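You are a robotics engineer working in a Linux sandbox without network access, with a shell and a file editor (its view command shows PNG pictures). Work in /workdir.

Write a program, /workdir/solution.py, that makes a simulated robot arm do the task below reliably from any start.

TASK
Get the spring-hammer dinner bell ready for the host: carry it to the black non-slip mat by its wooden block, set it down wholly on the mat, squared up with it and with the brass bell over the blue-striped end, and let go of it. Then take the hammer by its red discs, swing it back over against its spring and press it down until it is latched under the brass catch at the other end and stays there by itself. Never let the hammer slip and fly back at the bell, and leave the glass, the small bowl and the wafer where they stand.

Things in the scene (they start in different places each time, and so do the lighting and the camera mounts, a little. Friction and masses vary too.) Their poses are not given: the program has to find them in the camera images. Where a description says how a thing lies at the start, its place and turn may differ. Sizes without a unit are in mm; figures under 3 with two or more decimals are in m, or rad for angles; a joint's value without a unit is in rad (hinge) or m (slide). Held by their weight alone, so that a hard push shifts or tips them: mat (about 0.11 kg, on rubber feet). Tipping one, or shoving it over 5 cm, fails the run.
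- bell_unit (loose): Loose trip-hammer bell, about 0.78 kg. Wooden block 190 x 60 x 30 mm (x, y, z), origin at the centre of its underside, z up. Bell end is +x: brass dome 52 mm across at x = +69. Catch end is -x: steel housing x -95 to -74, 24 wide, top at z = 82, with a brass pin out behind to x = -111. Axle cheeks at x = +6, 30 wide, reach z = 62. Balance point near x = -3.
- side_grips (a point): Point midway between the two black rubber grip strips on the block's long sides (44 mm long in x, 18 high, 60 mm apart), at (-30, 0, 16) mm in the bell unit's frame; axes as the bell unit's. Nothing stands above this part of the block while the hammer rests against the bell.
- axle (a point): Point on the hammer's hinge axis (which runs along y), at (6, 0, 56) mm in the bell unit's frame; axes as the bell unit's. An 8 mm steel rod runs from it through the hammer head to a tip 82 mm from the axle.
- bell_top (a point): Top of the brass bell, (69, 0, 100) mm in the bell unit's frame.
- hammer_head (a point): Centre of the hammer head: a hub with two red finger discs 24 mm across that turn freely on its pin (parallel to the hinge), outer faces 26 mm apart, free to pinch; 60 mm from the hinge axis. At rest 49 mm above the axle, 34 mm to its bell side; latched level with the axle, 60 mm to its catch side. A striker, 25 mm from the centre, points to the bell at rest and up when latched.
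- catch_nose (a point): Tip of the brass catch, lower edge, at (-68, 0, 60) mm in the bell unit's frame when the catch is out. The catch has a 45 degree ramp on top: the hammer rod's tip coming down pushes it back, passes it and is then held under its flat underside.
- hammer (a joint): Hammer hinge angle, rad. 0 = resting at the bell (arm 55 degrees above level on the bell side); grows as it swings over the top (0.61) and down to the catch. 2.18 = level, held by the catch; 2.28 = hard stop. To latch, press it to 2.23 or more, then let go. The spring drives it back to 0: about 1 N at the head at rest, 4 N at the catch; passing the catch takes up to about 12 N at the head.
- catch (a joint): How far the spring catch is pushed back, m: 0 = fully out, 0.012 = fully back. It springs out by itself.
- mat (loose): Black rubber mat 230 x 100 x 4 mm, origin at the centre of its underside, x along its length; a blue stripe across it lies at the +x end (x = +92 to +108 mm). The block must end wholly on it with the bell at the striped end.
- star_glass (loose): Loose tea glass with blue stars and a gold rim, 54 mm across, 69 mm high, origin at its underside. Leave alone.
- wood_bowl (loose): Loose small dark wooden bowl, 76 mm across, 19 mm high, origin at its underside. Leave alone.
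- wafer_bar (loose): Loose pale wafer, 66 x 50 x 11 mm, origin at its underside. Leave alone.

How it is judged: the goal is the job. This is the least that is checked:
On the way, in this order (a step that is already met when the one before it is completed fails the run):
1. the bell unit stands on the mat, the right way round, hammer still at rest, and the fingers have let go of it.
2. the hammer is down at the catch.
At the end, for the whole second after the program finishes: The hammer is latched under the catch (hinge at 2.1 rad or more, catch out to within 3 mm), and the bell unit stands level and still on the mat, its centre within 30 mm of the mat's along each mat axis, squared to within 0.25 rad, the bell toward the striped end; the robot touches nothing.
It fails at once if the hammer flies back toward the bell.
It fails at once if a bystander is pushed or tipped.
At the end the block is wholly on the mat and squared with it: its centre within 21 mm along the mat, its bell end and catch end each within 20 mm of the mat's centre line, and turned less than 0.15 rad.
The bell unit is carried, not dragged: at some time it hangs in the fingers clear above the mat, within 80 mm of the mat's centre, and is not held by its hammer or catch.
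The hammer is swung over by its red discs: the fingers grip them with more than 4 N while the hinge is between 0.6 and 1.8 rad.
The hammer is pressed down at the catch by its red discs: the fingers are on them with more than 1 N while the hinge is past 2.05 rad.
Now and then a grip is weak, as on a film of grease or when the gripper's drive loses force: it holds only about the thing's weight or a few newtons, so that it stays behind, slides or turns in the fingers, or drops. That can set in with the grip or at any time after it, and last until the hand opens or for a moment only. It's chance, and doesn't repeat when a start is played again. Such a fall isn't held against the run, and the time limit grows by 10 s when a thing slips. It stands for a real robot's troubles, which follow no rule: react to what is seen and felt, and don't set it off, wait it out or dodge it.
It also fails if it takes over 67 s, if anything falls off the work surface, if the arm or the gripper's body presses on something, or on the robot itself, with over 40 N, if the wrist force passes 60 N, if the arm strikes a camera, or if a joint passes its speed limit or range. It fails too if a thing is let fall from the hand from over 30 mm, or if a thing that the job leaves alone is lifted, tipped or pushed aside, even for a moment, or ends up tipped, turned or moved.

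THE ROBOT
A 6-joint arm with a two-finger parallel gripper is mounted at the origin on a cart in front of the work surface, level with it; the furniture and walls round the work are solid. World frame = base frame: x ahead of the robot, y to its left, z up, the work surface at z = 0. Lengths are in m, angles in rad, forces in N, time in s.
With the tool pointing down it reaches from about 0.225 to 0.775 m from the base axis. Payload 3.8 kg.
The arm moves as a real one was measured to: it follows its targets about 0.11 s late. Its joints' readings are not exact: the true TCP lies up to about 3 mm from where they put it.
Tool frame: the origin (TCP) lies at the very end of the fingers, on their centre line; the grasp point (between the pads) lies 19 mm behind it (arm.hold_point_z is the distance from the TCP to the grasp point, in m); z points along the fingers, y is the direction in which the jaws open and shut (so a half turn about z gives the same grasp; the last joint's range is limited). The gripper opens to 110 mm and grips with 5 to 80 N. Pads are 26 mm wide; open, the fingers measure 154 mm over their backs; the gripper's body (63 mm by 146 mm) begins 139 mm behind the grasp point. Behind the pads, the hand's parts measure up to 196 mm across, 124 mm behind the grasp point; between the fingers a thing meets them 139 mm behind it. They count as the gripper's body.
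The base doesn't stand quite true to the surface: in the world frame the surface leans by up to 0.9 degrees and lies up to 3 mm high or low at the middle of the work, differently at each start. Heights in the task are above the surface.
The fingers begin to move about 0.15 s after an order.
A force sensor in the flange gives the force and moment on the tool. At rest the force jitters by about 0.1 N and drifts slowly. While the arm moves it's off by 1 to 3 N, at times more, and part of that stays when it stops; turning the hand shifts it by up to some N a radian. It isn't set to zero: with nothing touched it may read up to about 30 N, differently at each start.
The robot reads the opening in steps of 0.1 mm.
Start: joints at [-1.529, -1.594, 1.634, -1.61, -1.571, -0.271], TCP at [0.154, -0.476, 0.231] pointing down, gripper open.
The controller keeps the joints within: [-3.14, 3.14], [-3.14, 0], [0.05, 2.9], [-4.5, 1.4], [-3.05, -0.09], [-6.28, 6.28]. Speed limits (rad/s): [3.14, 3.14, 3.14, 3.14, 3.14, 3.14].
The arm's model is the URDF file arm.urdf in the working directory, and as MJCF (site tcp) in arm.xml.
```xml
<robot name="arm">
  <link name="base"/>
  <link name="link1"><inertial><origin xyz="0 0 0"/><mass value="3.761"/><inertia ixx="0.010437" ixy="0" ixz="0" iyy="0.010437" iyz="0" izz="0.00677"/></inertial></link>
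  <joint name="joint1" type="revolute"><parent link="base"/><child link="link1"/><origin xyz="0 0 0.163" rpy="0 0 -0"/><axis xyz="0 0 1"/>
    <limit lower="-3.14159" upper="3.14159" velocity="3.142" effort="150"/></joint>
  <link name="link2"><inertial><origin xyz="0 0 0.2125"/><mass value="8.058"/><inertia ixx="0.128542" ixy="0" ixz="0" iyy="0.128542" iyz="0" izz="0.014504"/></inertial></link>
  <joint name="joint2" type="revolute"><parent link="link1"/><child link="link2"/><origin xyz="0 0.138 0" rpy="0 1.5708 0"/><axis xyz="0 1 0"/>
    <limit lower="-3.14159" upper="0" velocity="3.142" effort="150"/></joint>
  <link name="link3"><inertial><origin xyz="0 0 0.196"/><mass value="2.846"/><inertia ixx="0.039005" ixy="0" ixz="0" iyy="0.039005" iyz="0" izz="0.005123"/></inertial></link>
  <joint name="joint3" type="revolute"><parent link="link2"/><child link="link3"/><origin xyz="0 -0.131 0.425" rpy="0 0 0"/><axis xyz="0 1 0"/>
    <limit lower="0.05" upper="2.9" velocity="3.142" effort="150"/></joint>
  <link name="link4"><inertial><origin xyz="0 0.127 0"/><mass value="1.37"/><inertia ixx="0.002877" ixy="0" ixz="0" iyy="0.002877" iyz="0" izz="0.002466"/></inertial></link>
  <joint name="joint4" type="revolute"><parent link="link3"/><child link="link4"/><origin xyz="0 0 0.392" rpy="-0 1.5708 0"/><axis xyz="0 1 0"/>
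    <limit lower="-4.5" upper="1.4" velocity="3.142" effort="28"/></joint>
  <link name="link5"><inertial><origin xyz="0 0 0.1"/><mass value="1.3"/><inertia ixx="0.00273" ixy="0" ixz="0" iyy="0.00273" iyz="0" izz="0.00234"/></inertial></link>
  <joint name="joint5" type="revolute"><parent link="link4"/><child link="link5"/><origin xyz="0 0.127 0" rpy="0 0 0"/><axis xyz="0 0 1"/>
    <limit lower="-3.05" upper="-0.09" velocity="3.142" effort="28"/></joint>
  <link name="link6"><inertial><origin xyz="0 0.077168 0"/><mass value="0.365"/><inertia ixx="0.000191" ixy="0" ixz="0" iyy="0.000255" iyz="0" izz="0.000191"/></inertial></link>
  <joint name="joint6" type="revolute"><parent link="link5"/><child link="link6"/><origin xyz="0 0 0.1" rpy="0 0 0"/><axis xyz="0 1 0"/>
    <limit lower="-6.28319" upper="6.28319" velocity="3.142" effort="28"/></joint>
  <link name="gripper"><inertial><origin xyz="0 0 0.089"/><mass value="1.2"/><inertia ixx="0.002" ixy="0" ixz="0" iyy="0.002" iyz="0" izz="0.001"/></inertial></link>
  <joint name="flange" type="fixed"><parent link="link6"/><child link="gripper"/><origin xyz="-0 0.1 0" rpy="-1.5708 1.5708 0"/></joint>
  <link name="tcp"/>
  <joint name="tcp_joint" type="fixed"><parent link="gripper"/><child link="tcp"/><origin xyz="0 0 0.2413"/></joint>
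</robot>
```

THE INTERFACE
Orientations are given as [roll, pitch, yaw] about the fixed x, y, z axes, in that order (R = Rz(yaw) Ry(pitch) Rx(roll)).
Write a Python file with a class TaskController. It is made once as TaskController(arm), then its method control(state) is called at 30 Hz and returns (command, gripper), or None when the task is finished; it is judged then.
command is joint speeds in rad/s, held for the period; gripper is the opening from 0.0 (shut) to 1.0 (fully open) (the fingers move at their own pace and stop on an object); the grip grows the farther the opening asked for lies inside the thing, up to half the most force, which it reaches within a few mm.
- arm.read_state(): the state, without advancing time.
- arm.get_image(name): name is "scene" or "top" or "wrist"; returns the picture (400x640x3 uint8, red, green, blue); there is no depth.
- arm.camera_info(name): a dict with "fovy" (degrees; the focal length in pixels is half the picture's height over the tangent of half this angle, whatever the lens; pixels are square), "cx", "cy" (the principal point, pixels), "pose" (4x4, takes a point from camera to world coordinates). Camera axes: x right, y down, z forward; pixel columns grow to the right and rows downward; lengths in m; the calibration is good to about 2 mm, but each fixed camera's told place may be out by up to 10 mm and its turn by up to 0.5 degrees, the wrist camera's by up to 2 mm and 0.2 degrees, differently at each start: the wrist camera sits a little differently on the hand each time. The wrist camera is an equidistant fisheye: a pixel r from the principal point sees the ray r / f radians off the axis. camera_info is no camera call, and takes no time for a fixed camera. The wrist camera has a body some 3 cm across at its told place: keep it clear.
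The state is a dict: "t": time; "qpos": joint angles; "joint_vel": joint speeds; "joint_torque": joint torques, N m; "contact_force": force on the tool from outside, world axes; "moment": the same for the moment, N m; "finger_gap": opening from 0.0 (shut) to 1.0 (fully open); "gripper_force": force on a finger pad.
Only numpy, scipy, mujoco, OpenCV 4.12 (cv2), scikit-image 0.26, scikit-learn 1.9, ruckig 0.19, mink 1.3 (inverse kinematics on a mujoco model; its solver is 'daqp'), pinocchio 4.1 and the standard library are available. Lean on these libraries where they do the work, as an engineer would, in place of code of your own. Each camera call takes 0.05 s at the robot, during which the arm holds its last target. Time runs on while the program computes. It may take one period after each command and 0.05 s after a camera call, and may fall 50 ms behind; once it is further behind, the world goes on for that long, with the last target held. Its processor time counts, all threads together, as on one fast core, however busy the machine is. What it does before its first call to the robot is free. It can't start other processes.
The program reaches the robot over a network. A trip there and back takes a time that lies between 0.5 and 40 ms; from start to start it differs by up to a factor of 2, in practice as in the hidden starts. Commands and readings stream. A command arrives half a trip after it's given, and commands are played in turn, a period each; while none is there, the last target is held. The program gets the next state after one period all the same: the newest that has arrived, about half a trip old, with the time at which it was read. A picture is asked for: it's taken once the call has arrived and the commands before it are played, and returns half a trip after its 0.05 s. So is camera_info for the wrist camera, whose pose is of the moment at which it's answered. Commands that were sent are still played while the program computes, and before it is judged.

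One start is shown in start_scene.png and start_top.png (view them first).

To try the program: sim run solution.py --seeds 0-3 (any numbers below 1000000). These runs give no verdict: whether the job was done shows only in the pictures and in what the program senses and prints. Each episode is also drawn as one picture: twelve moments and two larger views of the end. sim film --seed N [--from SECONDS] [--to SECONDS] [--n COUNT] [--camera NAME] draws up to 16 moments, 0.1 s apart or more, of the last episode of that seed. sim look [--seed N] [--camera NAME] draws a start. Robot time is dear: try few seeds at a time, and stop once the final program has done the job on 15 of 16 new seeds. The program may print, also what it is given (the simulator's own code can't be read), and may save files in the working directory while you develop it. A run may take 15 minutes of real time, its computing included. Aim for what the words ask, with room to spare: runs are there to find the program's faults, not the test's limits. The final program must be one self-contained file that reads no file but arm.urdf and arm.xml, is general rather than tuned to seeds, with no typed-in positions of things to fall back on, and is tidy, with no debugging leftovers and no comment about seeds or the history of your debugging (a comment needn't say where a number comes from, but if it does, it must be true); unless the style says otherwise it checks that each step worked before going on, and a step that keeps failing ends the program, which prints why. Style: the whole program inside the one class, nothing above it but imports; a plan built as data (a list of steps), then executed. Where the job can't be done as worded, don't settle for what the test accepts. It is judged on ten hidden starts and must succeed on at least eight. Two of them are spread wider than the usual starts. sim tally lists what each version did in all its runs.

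```bash
cd /workdir; ls -la; cat arm.xml; sim --help
```

View /workdir/start_scene.png

View /workdir/start_top.png

```text
total 828
drwxr-xr-x  3 agent agent   4096 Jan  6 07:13 .
drwxr-xr-x 23 root  root    4096 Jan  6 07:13 ..
-rw-r--r--  1 agent agent   2853 Jan  1  1970 arm.urdf
-rw-r--r--  1 agent agent   1907 Jan  1  1970 arm.xml
drwxr-xr-x  2 agent agent   4096 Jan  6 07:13 pics
-rw-r--r--  1 agent agent 384774 Jan  1  1970 start_scene.png
-rw-r--r--  1 agent agent 442033 Jan  1  1970 start_top.png
<mujoco model="arm">
  <compiler angle="radian" eulerseq="XYZ"/>
  <worldbody>
    <body name="link1" pos="0 0 0.163" euler="0 0 -0">
      <joint name="joint1" axis="0 0 1" range="-3.14159 3.14159" armature="2.93"/>
      <inertial pos="0 0 0" mass="3.761" fullinertia="0.010437 0.010437 0.00677 0 0 0"/>
      <body name="link2" pos="0 0.138 0" euler="0 1.5708 0">
        <joint name="joint2" axis="0 1 0" range="-3.14159 0" armature="2.94"/>
        <inertial pos="0 0 0.2125" mass="8.058" fullinertia="0.128542 0.128542 0.014504 0 0 0"/>
        <body name="link3" pos="0 -0.131 0.425" euler="0 0 0">
          <joint name="joint3" axis="0 1 0" range="0.05 2.9" armature="2.6"/>
          <inertial pos="0 0 0.196" mass="2.846" fullinertia="0.039005 0.039005 0.005123 0 0 0"/>
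          <body name="link4" pos="0 0 0.392" euler="-0 1.5708 0">
            <joint name="joint4" axis="0 1 0" range="-4.5 1.4" armature="0.307"/>
            <inertial pos="0 0.127 0" mass="1.37" fullinertia="0.002877 0.002877 0.002466 0 0 0"/>
            <body name="link5" pos="0 0.127 0" euler="0 0 0">
              <joint name="joint5" axis="0 0 1" range="-3.05 -0.09" armature="0.302"/>
              <inertial pos="0 0 0.1" mass="1.3" fullinertia="0.00273 0.00273 0.00234 0 0 0"/>
              <body name="link6" pos="0 0 0.1" euler="0 0 0">
                <joint name="joint6" axis="0 1 0" range="-6.28319 6.28319" armature="0.292"/>
                <inertial pos="0 0.077168 0" mass="0.365" fullinertia="0.000191 0.000255 0.000191 0 0 0"/>
                <body name="gripper" pos="-0 0.1 0" euler="-1.5708 1.5708 0">
                  <inertial pos="0 0 0.089" mass="1.2" diaginertia="0.002 0.002 0.001"/>
                  <site name="tcp" pos="0 0 0.2413"/>
                </body>
              </body>
            </body>
          </body>
        </body>
      </body>
    </body>
  </worldbody>
</mujoco>usage: sim [-h] {run,look,film,tally} ...

positional arguments:
  {run,look,film,tally}

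options:
  -h, --help            show this help message and exit
```

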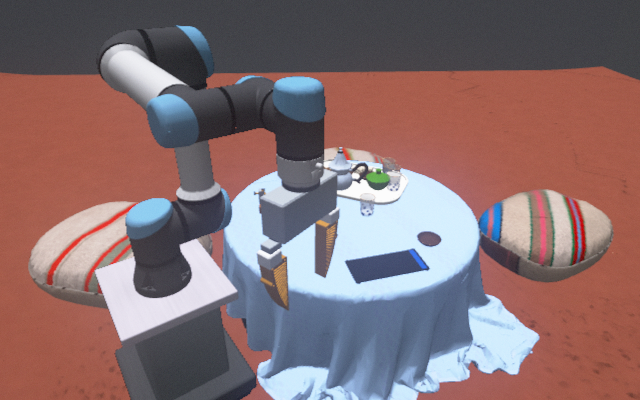

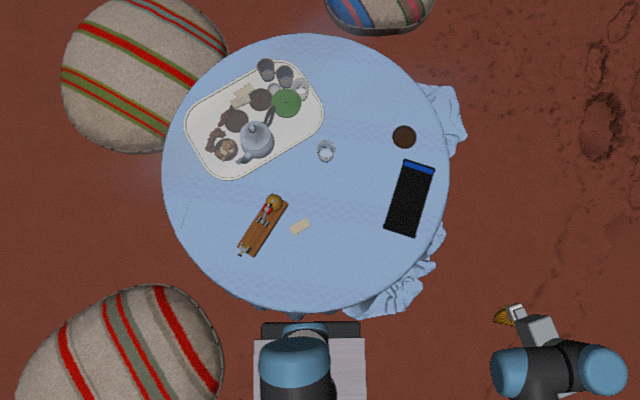

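```bash
cd /workdir; sim run -h; sim look -h; sim film -h; sim tally -h; ls pics; nproc; python -c "import mujoco;print(mujoco.__version__)"; for s in 1 2 3 4 5 6 7 8; do sim look --seed $s --camera top; done; sim look --seed 1 --camera wrist
```

```text
usage: sim run [-h] [--seeds SEEDS] [--film] program

positional arguments:
  program

options:
  -h, --help     show this help message and exit
  --seeds SEEDS
  --film
usage: sim look [-h] [--seed SEED] [--camera CAMERA]

options:
  -h, --help       show this help message and exit
  --seed SEED
  --camera CAMERA
usage: sim film [-h] [--seed SEED] [--from START] [--to STOP] [--n N]
                [--camera CAMERA]

options:
  -h, --help       show this help message and exit
  --seed SEED
  --from START
  --to STOP
  --n N
  --camera CAMERA
usage: sim tally [-h] [program]

positional arguments:
  program

options:
  -h, --help  show this help message and exit
4
3.10.0
picture: /workdir/pics/look_1.png
picture: /workdir/pics/look_2.png
picture: /workdir/pics/look_3.png
picture: /workdir/pics/look_4.png
picture: /workdir/pics/look_5.png
picture: /workdir/pics/look_6.png
picture: /workdir/pics/look_7.png
picture: /workdir/pics/look_8.png
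picture: /workdir/pics/look_9.png
```

```bash
cd /workdir; python -c "
import cv2,numpy as np
I=[cv2.imread(f'pics/look_{i}.png') for i in range(1,10)]
print([i.shape for i in I])
I=[cv2.resize(i,(640,400)) for i in I]
cv2.imwrite('m.png',np.vstack([np.hstack(I[i:i+3]) for i in (0,3,6)]))"
```

View /workdir/m.png

```text
[(400, 640, 3), (400, 640, 3), (400, 640, 3), (400, 640, 3), (400, 640, 3), (400, 640, 3), (400, 640, 3), (400, 640, 3), (400, 640, 3)]
```

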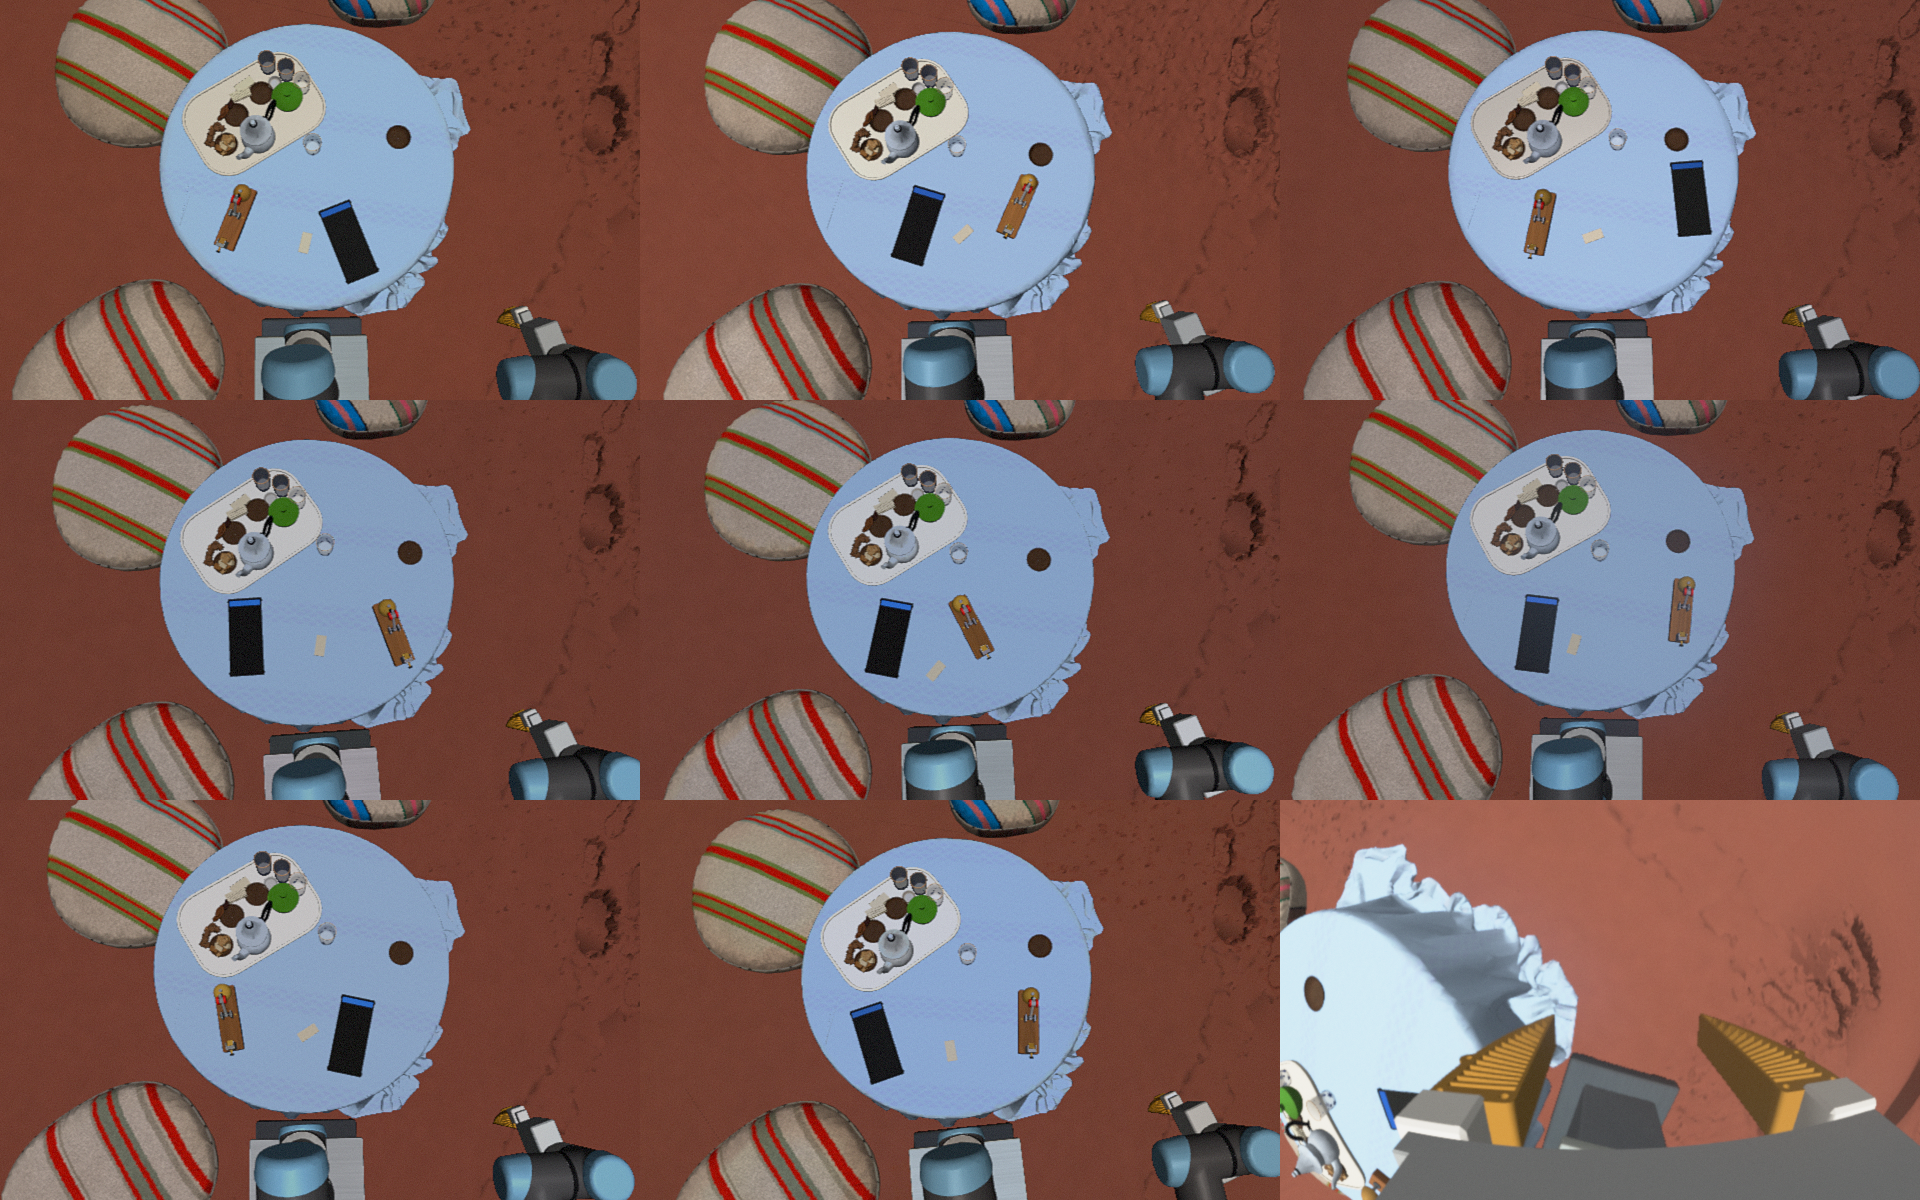

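```bash
cd /workdir; mkdir -p d; cat > probe0.py <<'E'
import numpy as np, pickle, mujoco
class TaskController:
    def __init__(s, arm):
        s.arm=arm; s.n=0
        np.set_printoptions(precision=4,suppress=True)
        print([a for a in dir(arm) if not a.startswith('_')], arm.hold_point_z)
        st=arm.read_state(); print(st)
        m=mujoco.MjModel.from_xml_path('arm.xml'); d=mujoco.MjData(m); d.qpos[:]=st['qpos']; mujoco.mj_kinematics(m,d)
        T=np.eye(4); T[:3,:3]=d.site_xmat[0].reshape(3,3); T[:3,3]=d.site_xpos[0]; print(T)
        o={}
        for c in ('scene','top','wrist'):
            i=arm.camera_info(c); print(c,i); o[c]=(i,arm.get_image(c))
        print(np.linalg.inv(T)@o['wrist'][0]['pose'])
        pickle.dump(o,open('d/p0.pkl','wb'))
    def control(s,st):
        s.n+=1
        print(st['t'],st['contact_force'],st['finger_gap'])
        if s.n>5: return None
        return np.zeros(6),1.0
E
sim run probe0.py --seeds 1; ls d pics
```

```text
seed 1: ran (1.62 s)
  peaks (forces smoothed over 0.04 s; joint_speed as a share of its limit): {'wrist_N': 0.03, 'joint_speed': 0.0}
  printed:
    ['Unreachable', 'camera_info', 'get_image', 'hold_point_z', 'read_state'] 0.0189
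    {'t': 0.0, 'qpos': array([-1.5293, -1.5943,  1.6338, -1.6103, -1.5708, -0.2713]), 'joint_vel': array([ 0.0002,  0.0003, -0.0005, -0.0002,  0.0023,  0.0011]), 'joint_torque': array([  0.3601, -23.3781, -24.5347,  -2.8703,   0.0809,   0.0505]), 'contact_force': array([ 0.5094, -4.122 , -1.7564]), 'moment': array([-0.0449,  0.0005, -0.0048]), 'gripper_force': 0.0, 'finger_gap': 1.0000180995475114}
    [[-0.3077  0.9515 -0.      0.1539]
     [ 0.9515  0.3077  0.     -0.4757]
     [ 0.      0.     -1.      0.2311]
     [ 0.      0.      0.      1.    ]]
    scene {'fovy': 51.0783907240521, 'cx': 326.85928909564075, 'cy': 200.78182788790812, 'pose': array([[ 0.7928, -0.3072,  0.5264, -0.1495],
           [-0.6094, -0.3812,  0.6953, -0.975 ],
           [-0.013 , -0.872 , -0.4894,  0.77  ],
           [ 0.    ,  0.    ,  0.    ,  1.    ]])}
    top {'fovy': 46.438268379335206, 'cx': 316.15453206063205, 'cy': 193.5697408341041, 'pose': array([[-0.0189, -0.9871,  0.1587,  0.3324],
           [-0.9998,  0.0183, -0.0049, -0.0044],
           [ 0.0019, -0.1588, -0.9873,  1.3756],
           [ 0.    ,  0.    ,  0.    ,  1.    ]])}
    wrist {'fovy': 65.70646984690485, 'cx': 318.35874702053786, 'cy': 197.75600150492363, 'pose': array([[-0.9514, -0.3   , -0.07  ,  0.2011],
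           [-0.3081,  0.9259,  0.2185, -0.5411],
           [-0.0007,  0.2294, -0.9733,  0.4527],
           [ 0.    ,  0.    ,  0.    ,  1.    ]])}
    [[-0.0004  0.9733  0.2294 -0.0767]
     [-1.     -0.0005  0.0006  0.0249]
     [ 0.0007 -0.2294  0.9733 -0.2216]
     [ 0.      0.      0.      1.    ]]
    0.15 [ 0.6237 -4.1521 -1.7494] 1.0000180995475114
    0.1833 [ 0.5917 -4.042  -1.6702] 1.0000180995475114
    0.2167 [ 0.5365 -4.0353 -1.5588] 1.0000180995475114
    0.25 [ 0.4526 -4.1129 -2.0665] 1.0000180995475114
    0.2833 [ 0.6356 -4.1947 -1.711 ] 1.0000180995475114
    0.3167 [ 0.4939 -4.1419 -1.6576] 1.0000180995475114
seed 1 drawn, picture: /workdir/pics/film_1_1.png
1 run
d:
p0.pkl

pics:
film_1_1.png
look_1.png
look_2.png
look_3.png
look_4.png
look_5.png
look_6.png
look_7.png
look_8.png
look_9.png
```

```bash
cd /workdir; python -c "
import cv2,numpy as np
I=[cv2.imread(f'pics/look_{i}.png')[130:310,170:470] for i in (1,2,6,8)]
I=[cv2.resize(i,None,fx=3,fy=3,interpolation=cv2.INTER_CUBIC) for i in I]
cv2.imwrite('m.png',np.vstack([np.hstack(I[i:i+2]) for i in (0,2)]))"
```

View /workdir/m.png

View /workdir/pics/film_1_1.png

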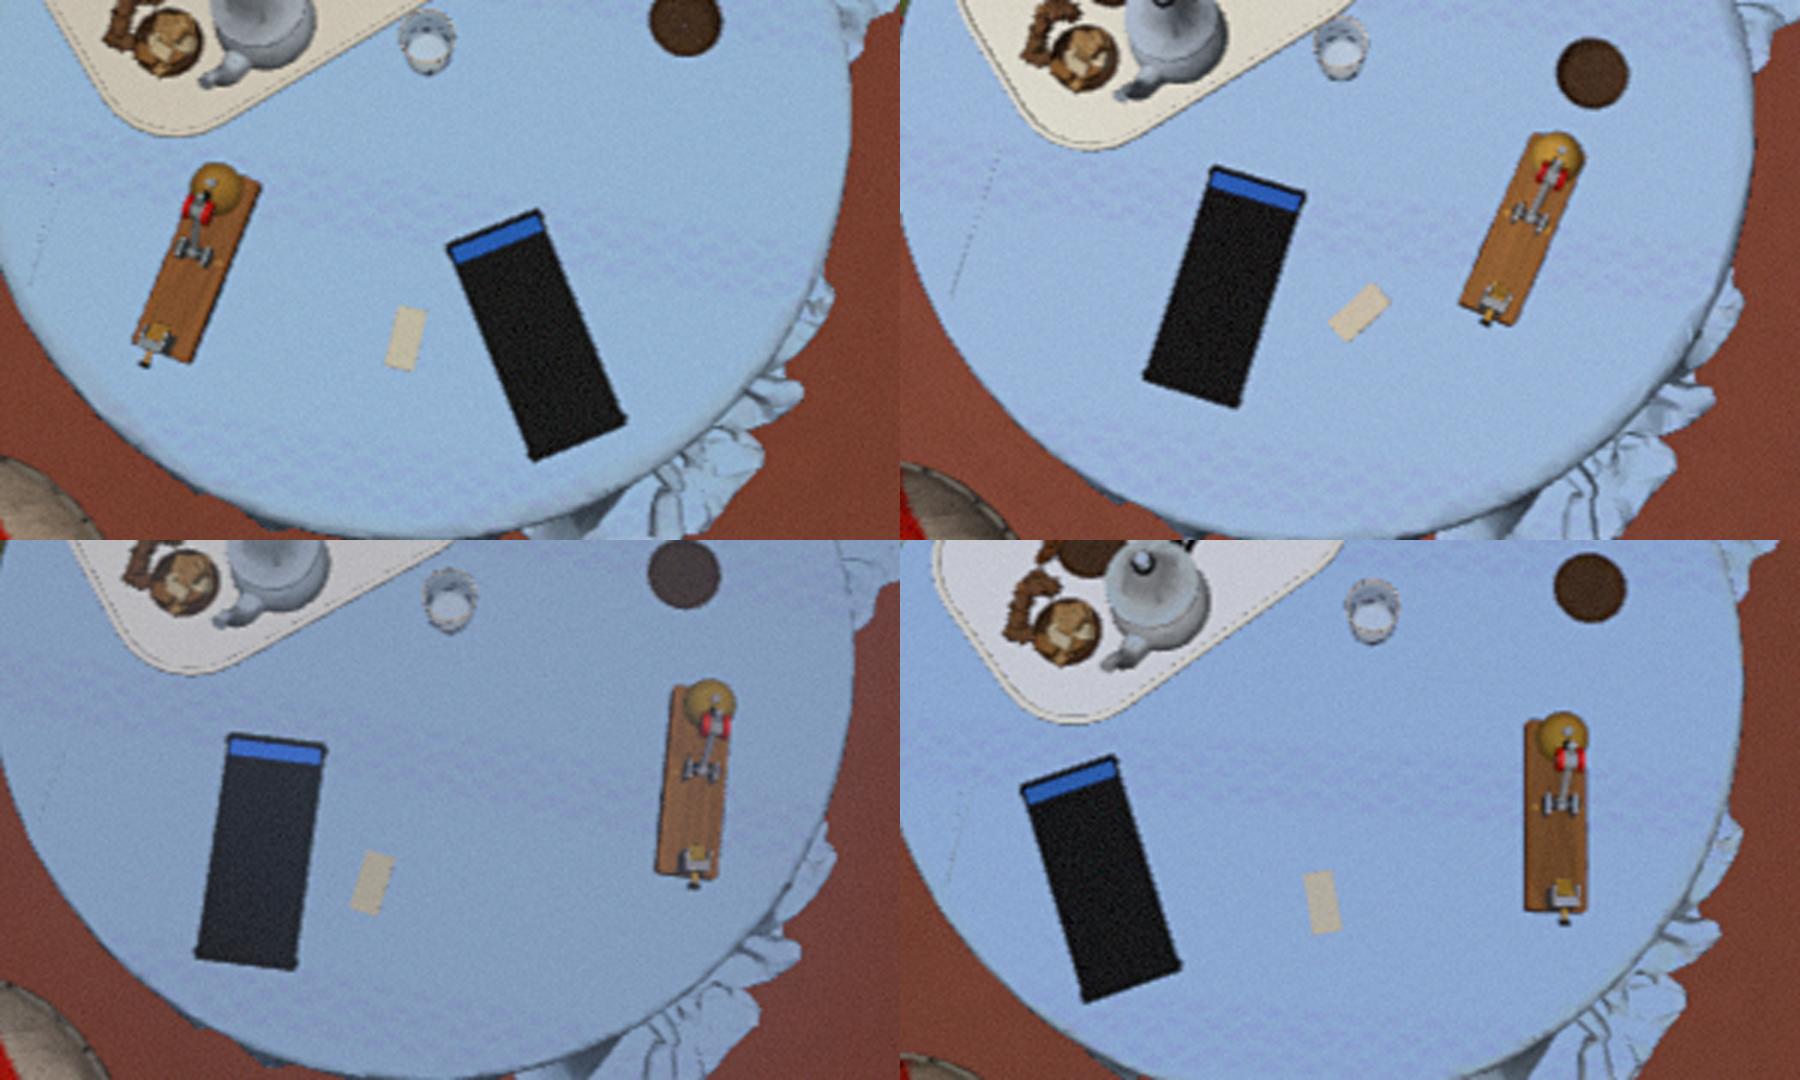

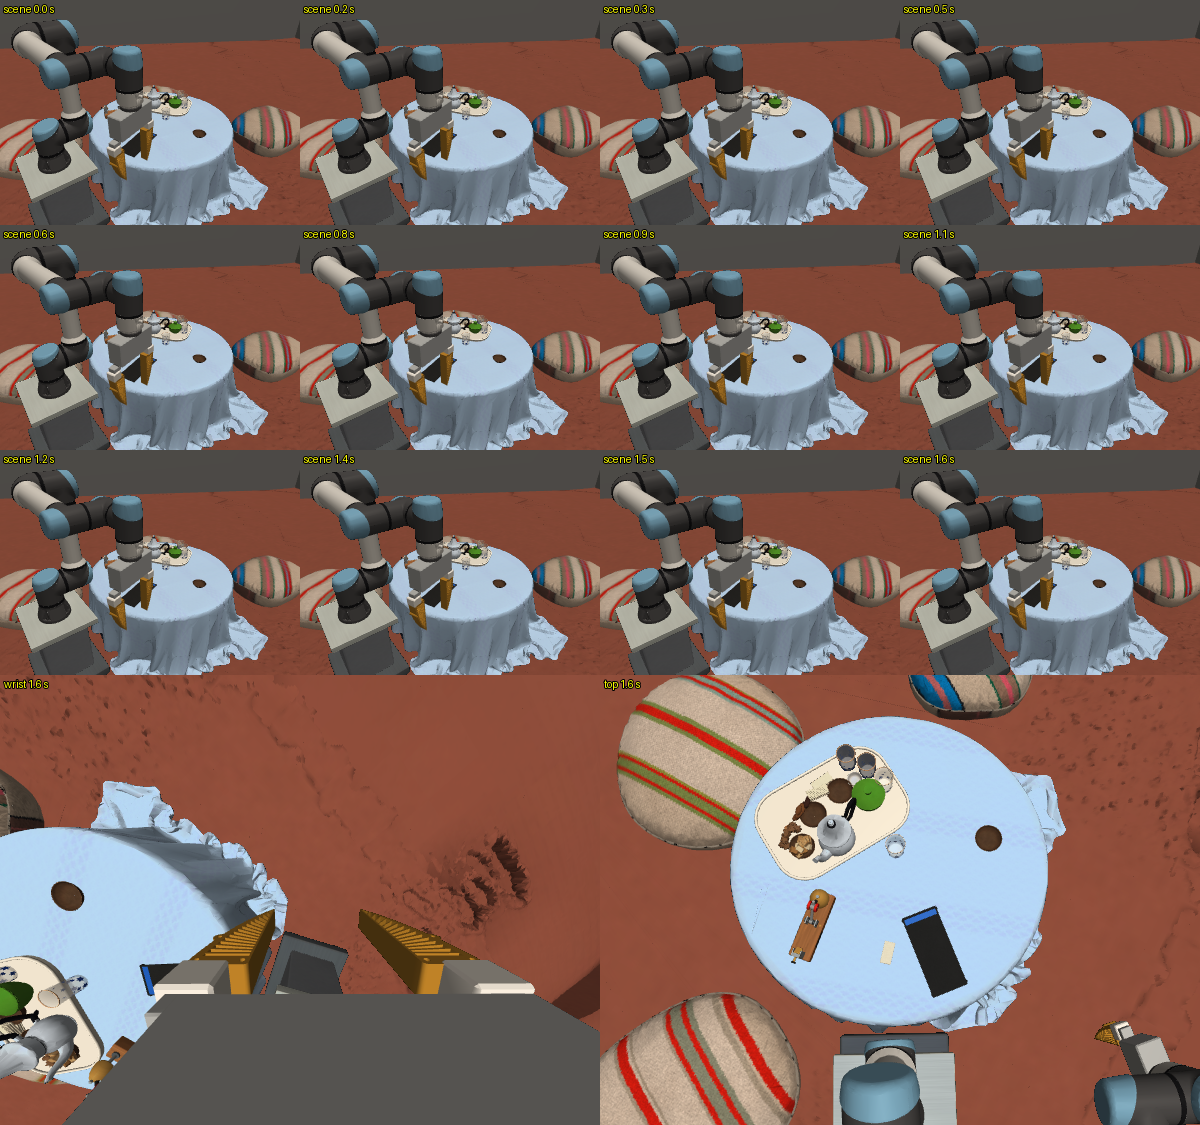

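```bash
cd /workdir; cat > probe1.py <<'E'
import numpy as np, pickle, mujoco, cv2, mink, time
from scipy.spatial.transform import Rotation as Rot
class TaskController:
    DT=1/30
    def __init__(s, arm):
        s.arm=arm
        np.set_printoptions(precision=4,suppress=True)
        s.m=mujoco.MjModel.from_xml_path('arm.xml'); s.cfg=mink.Configuration(s.m)
        s.task=mink.FrameTask('tcp','site',1.0,1.0)
        s.st=arm.read_state(); s.q=s.st['qpos'].copy(); s.g=1.0
        s.log=[]; s.pics=[]
        s.gen=s.run()
    def fk(s,q):
        s.cfg.update(q); return s.cfg.get_transform_frame_to_world('tcp','site').as_matrix()
    def ik(s,T):
        s.cfg.update(s.q); s.task.set_target(mink.SE3.from_matrix(T))
        for _ in range(2):
            s.cfg.integrate_inplace(mink.solve_ik(s.cfg,[s.task],1.0,'daqp',1e-9),1.0)
        return s.cfg.q
    def pose(s,p,yaw):
        T=np.eye(4); T[:3,:3]=Rot.from_euler('xyz',[0,np.pi,yaw]).as_matrix(); T[:3,3]=p; return T
    def move(s,T,dur):
        A=s.fk(s.q); rv=Rot.from_matrix(T[:3,:3]@A[:3,:3].T).as_rotvec(); n=int(dur*30)
        for i in range(1,n+1):
            u=i/n; u=u**3*(10-15*u+6*u*u); M=np.eye(4); M[:3,:3]=Rot.from_rotvec(rv*u).as_matrix()@A[:3,:3]; M[:3,3]=A[:3,3]+u*(T[:3,3]-A[:3,3])
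            yield s.ik(M)
    def wait(s,t):
        for _ in range(int(t*30)): yield s.q
    def snap(s,tag):
        yield from s.wait(0.4)
        s.pics.append((tag,s.arm.get_image('wrist'),s.arm.camera_info('wrist'),s.fk(s.st['qpos']),dict(s.st)))
    def coarse(s):
        im=s.arm.get_image('top'); ci=s.arm.camera_info('top'); s.pics.append(('top',im,ci,None,None))
        f=200/np.tan(np.radians(ci['fovy'])/2); P=ci['pose']
        def back(uv,z):
            r=np.c_[(uv-[ci['cx'],ci['cy']])/f,np.ones(len(uv))]@P[:3,:3].T
            return (P[:3,3]+r*((z-P[2,3])/r[:,2:]))[:,:2]
        b=cv2.GaussianBlur(im,(3,3),0).astype(float)
        cloth=(b[...,2]>b[...,0]+15)&(b[...,1]>95)
        n,lab,stt,_=cv2.connectedComponentsWithStats((~cloth).astype(np.uint8))
        out={}
        for i in range(1,n):
            if not 600<stt[i,4]<4000: continue
            v,u=np.nonzero(lab==i); c=b[v,u].mean(0); wood=c[0]>c[2]+25
            pts=back(np.c_[u,v],0.03 if wood else 0.004)
            (cx,cy),(w,h),a=cv2.minAreaRect(pts.astype(np.float32))
            a=np.radians(a+(90 if h>w else 0)); a=(a+np.pi/2)%np.pi-np.pi/2
            print(cx,cy,w,h,a,c)
            if max(w,h)>.17 and max(w,h)<.26 and min(w,h)<.12: out['unit' if wood else 'mat']=np.array([cx,cy,a])
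        return out
    def run(s):
        o=s.coarse(); print(o)
        def at(k,x,z,dy=0,y=0):
            c=o[k]; return s.pose([c[0]+x*np.cos(c[2])-y*np.sin(c[2]),c[1]+x*np.sin(c[2])+y*np.cos(c[2]),z],c[2]+dy)
        yield from s.move(s.pose([.38,-.25,.23],0),2)
        yield from s.move(at('mat',-.02,.16),2); yield from s.snap('mat')
        yield from s.move(at('unit',-.02,.16),2); yield from s.snap('u160')
        yield from s.move(at('unit',-.05,.14,0,-.025),1); yield from s.snap('u140')
        yield from s.move(at('unit',-.02,.15,1.2),2); yield from s.snap('uside')
        yield from s.move(at('unit',-.02,.15),2)
        yield from s.move(at('unit',-.02,.06),1.5); yield from s.snap('u60')
        yield from s.move(at('unit',.04,.15),1.5); s.g=.24; yield from s.wait(1); yield from s.snap('narrow')
        s.pics.append(('scene',s.arm.get_image('scene'),s.arm.camera_info('scene'),s.fk(s.st['qpos']),None))
        pickle.dump((o,s.pics,s.log),open(f'd/p1_{int(time.time()*10)%10**7}.pkl','wb'))
    def control(s,st):
        s.st=st
        q=next(s.gen,None)
        if q is None: return None
        v=(q-s.q)/s.DT; s.q=q.copy(); s.log.append((dict(st),s.q,s.g))
        return v,s.g
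E
sim run probe1.py --seeds 1-2; python -c "
import pickle,glob,cv2,numpy as np
o,p,l=pickle.load(open(sorted(glob.glob('d/p1_*'))[0],'rb'))
I=[cv2.resize(x[1][...,::-1],None,fx=1.5,fy=1.5,interpolation=cv2.INTER_CUBIC) for x in p[1:7]]
cv2.imwrite('m.png',np.vstack([np.hstack(I[i:i+2]) for i in (0,2,4)]))"
```

View /workdir/m.png

```text
seed 1: ran (19.12 s)
  peaks (forces smoothed over 0.04 s; joint_speed as a share of its limit): {'wrist_N': 0.78, 'joint_speed': 0.47}
  printed:
    0.47955185174942017 0.22840715944766998 0.06691671907901764 0.2098226249217987 -0.3718357445609888 [116.9637  82.5699  56.2452]
    0.4109574258327484 -0.10201448947191238 0.2276507169008255 0.10045932233333588 0.356321799236355 [28.868  33.4526 39.9494]
    {'unit': array([ 0.4796,  0.2284, -0.3718]), 'mat': array([ 0.411 , -0.102 ,  0.3563])}
seed 2: ran (19.12 s)
  peaks (forces smoothed over 0.04 s; joint_speed as a share of its limit): {'wrist_N': 0.86, 'joint_speed': 0.36}
  printed:
    0.5327967405319214 -0.19230780005455017 0.0612456351518631 0.21130745112895966 -0.4540178331655804 [132.8342  96.5093  65.0959]
    0.48748502135276794 0.1089504137635231 0.10093455016613007 0.23007690906524658 -0.32843567301456744 [27.9452 31.0528 38.9846]
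    {'unit': array([ 0.5328, -0.1923, -0.454 ]), 'mat': array([ 0.4875,  0.109 , -0.3284])}
seed 1 drawn, picture: /workdir/pics/film_3_1.png
seed 2 drawn, picture: /workdir/pics/film_3_2.png
2 run
```

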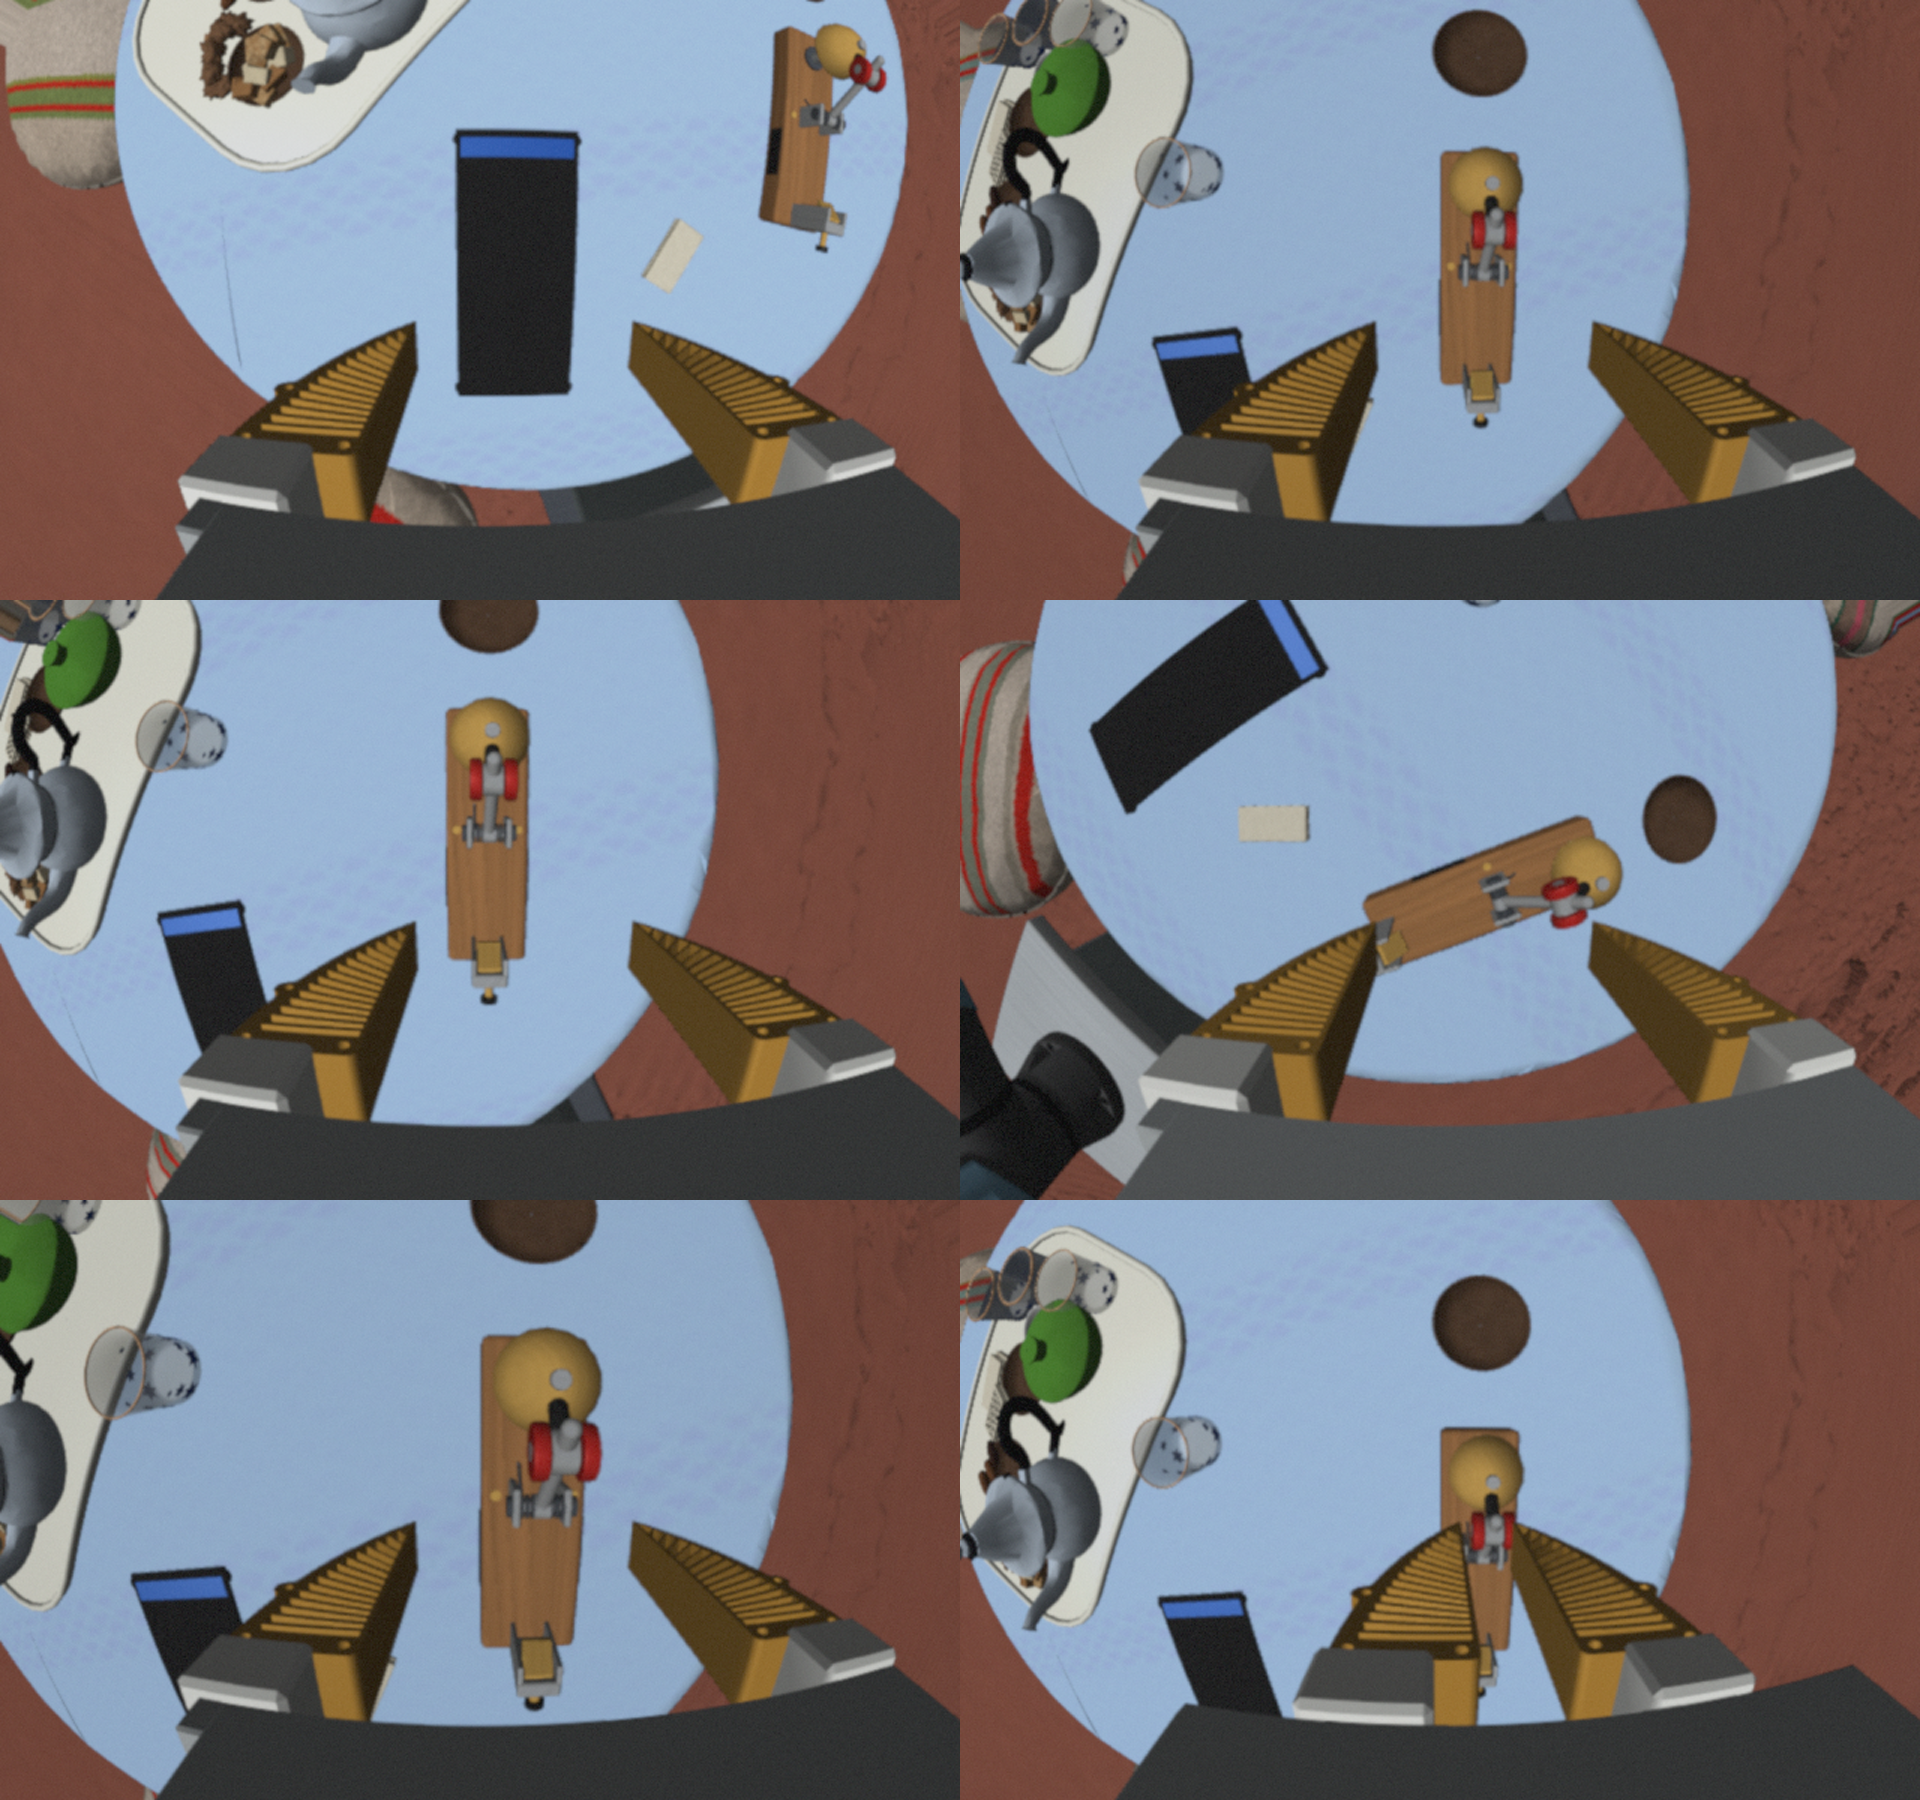

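```bash
cd /workdir; python -c "
import pickle,glob,cv2,numpy as np
o,p,l=pickle.load(open(sorted(glob.glob('d/p1_*'))[0],'rb'))
z=lambda im,x,y,w,h,k:cv2.resize(im[y:y+h,x:x+w,::-1],None,fx=k,fy=k,interpolation=cv2.INTER_CUBIC)
cv2.imwrite('m.png',np.hstack([z(p[1][1],490,0,125,225,5),z(p[3][1],270,50,110,225,5),z(p[5][1],290,70,135,281,4)[:1124][np.r_[0:1124,0]]]))
np.set_printoptions(precision=3,suppress=True)
for st,q,g in l[::12]: print(round(st['t'],2),st['contact_force'],st['moment'],np.abs(st['qpos']-q).max().round(4),round(st['finger_gap'],3),g)
for x in p[1:7]: print(np.linalg.inv(x[3])@x[2]['pose'])
"
```

View /workdir/m.png

```text
0.0 [-0.175 -1.367 -5.889] [-0.008  0.088 -0.019] 0.0 1.0 1.0
0.45 [-0.519 -2.02  -6.243] [-0.081  0.16  -0.018] 0.0325 1.0 1.0
0.85 [-0.437 -1.328 -5.73 ] [-0.091  0.137 -0.008] 0.0745 1.0 1.0
1.25 [-0.074 -0.075 -6.49 ] [-0.055  0.036 -0.001] 0.0857 1.0 1.0
1.65 [-0.211  1.39  -5.881] [-0.008 -0.067  0.02 ] 0.0456 1.0 1.0
2.05 [-0.239  1.108 -5.89 ] [-0.058 -0.032  0.015] 0.002 1.0 1.0
2.45 [-0.981  0.386 -5.993] [-0.224  0.037  0.013] 0.0453 1.0 1.0
2.85 [-1.407  0.901 -6.019] [-0.2    0.045  0.017] 0.1305 1.0 1.0
3.25 [-0.756  0.551 -5.822] [-0.061  0.028  0.01 ] 0.1495 1.0 1.0
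3.65 [-0.073  0.632 -6.229] [0.04  0.006 0.01 ] 0.0727 1.0 1.0
4.05 [ 0.502  0.271 -5.991] [-0.025  0.028 -0.   ] 0.0034 1.0 1.0
4.45 [ 0.082  0.202 -5.447] [-0.086  0.049 -0.005] 0.0 1.0 1.0
4.9 [-0.295  1.376 -6.048] [0.01  0.059 0.006] 0.0279 1.0 1.0
5.3 [-0.546  1.819 -6.59 ] [-0.015  0.057  0.011] 0.0686 1.0 1.0
5.7 [ 0.502  0.613 -5.547] [-0.111  0.044  0.004] 0.0639 1.0 1.0
6.1 [-0.178  0.316 -6.205] [-0.195  0.039  0.007] 0.0276 1.0 1.0
6.5 [-0.525  0.035 -6.327] [-0.135  0.045  0.01 ] 0.0011 1.0 1.0
6.9 [-0.402  0.649 -6.086] [-0.084  0.046  0.01 ] 0.0 1.0 1.0
7.36 [ 0.251  1.127 -5.528] [-0.075  0.003  0.014] 0.0263 1.0 1.0
7.76 [-0.614  0.314 -6.143] [-0.087  0.1   -0.002] 0.017 1.0 1.0
8.16 [ 0.422  0.637 -5.665] [-0.084  0.059 -0.001] 0.0001 1.0 1.0
8.61 [ 0.349  0.107 -5.857] [-0.08   0.068 -0.009] 0.0128 1.0 1.0
9.01 [-0.999  0.806 -5.664] [-0.086  0.05   0.003] 0.0928 1.0 1.0
9.41 [-1.005  1.74  -5.683] [-0.102  0.008  0.02 ] 0.1451 1.0 1.0
9.81 [-1.855  1.731 -6.58 ] [-0.102 -0.061  0.021] 0.1128 1.0 1.0
10.21 [-2.537  1.894 -6.07 ] [-0.089 -0.079  0.023] 0.0292 1.0 1.0
10.61 [-2.567  1.802 -6.151] [-0.092 -0.066  0.02 ] 0.0001 1.0 1.0
11.06 [-2.581  1.853 -6.095] [-0.091 -0.063  0.014] 0.0135 1.0 1.0
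11.46 [-2.472  2.128 -5.811] [-0.096 -0.061  0.021] 0.0978 1.0 1.0
11.86 [-1.295  1.554 -5.923] [-0.115 -0.025  0.024] 0.1525 1.0 1.0
12.26 [-0.379  0.478 -6.107] [-0.096  0.024  0.004] 0.1183 1.0 1.0
12.66 [-0.298  0.074 -5.597] [-0.073  0.048  0.008] 0.0306 1.0 1.0
13.06 [-0.197  0.156 -5.711] [-0.079  0.063  0.004] 0.0057 1.0 1.0
13.46 [-0.077  0.071 -5.04 ] [-0.078  0.051  0.008] 0.0337 1.0 1.0
13.86 [ 0.195 -0.155 -6.255] [-0.075  0.06  -0.   ] 0.0341 1.0 1.0
14.26 [ 0.156  0.504 -5.998] [-0.078  0.065 -0.001] 0.0058 1.0 1.0
14.66 [ 0.282  0.839 -5.553] [-0.086  0.059 -0.001] 0.0 1.0 1.0
15.11 [-0.975  1.065 -6.178] [-0.072  0.079  0.014] 0.0165 1.0 1.0
15.51 [-0.937  1.303 -5.953] [-0.079  0.073  0.005] 0.0522 1.0 1.0
15.91 [ 0.272  1.2   -5.638] [-0.102  0.023  0.008] 0.0413 1.0 1.0
16.31 [ 0.254  0.41  -5.685] [-0.094  0.035  0.004] 0.0022 1.0 0.24
16.71 [ 0.183  0.448 -6.285] [-0.087  0.059  0.004] 0.0 0.296 0.24
17.11 [ 0.038  0.393 -6.473] [-0.088  0.06   0.005] 0.0 0.239 0.24
17.51 [ 0.239  0.406 -6.33 ] [-0.083  0.065  0.005] 0.0 0.239 0.24
[[-0.     0.973  0.229 -0.077]
 [-1.    -0.001  0.001  0.025]
 [ 0.001 -0.229  0.973 -0.222]
 [ 0.     0.     0.     1.   ]]
[[-0.     0.973  0.229 -0.077]
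 [-1.    -0.001  0.001  0.025]
 [ 0.001 -0.229  0.973 -0.222]
 [ 0.     0.     0.     1.   ]]
[[-0.     0.973  0.229 -0.077]
 [-1.    -0.001  0.001  0.025]
 [ 0.001 -0.229  0.973 -0.222]
 [ 0.     0.     0.     1.   ]]
[[-0.     0.973  0.229 -0.077]
 [-1.    -0.001  0.001  0.025]
 [ 0.001 -0.229  0.973 -0.222]
 [ 0.     0.     0.     1.   ]]
[[-0.     0.973  0.229 -0.077]
 [-1.    -0.001  0.001  0.025]
 [ 0.001 -0.229  0.973 -0.222]
 [ 0.     0.     0.     1.   ]]
[[-0.     0.973  0.229 -0.077]
 [-1.    -0.001  0.001  0.025]
 [ 0.001 -0.229  0.973 -0.222]
 [ 0.     0.     0.     1.   ]]
```

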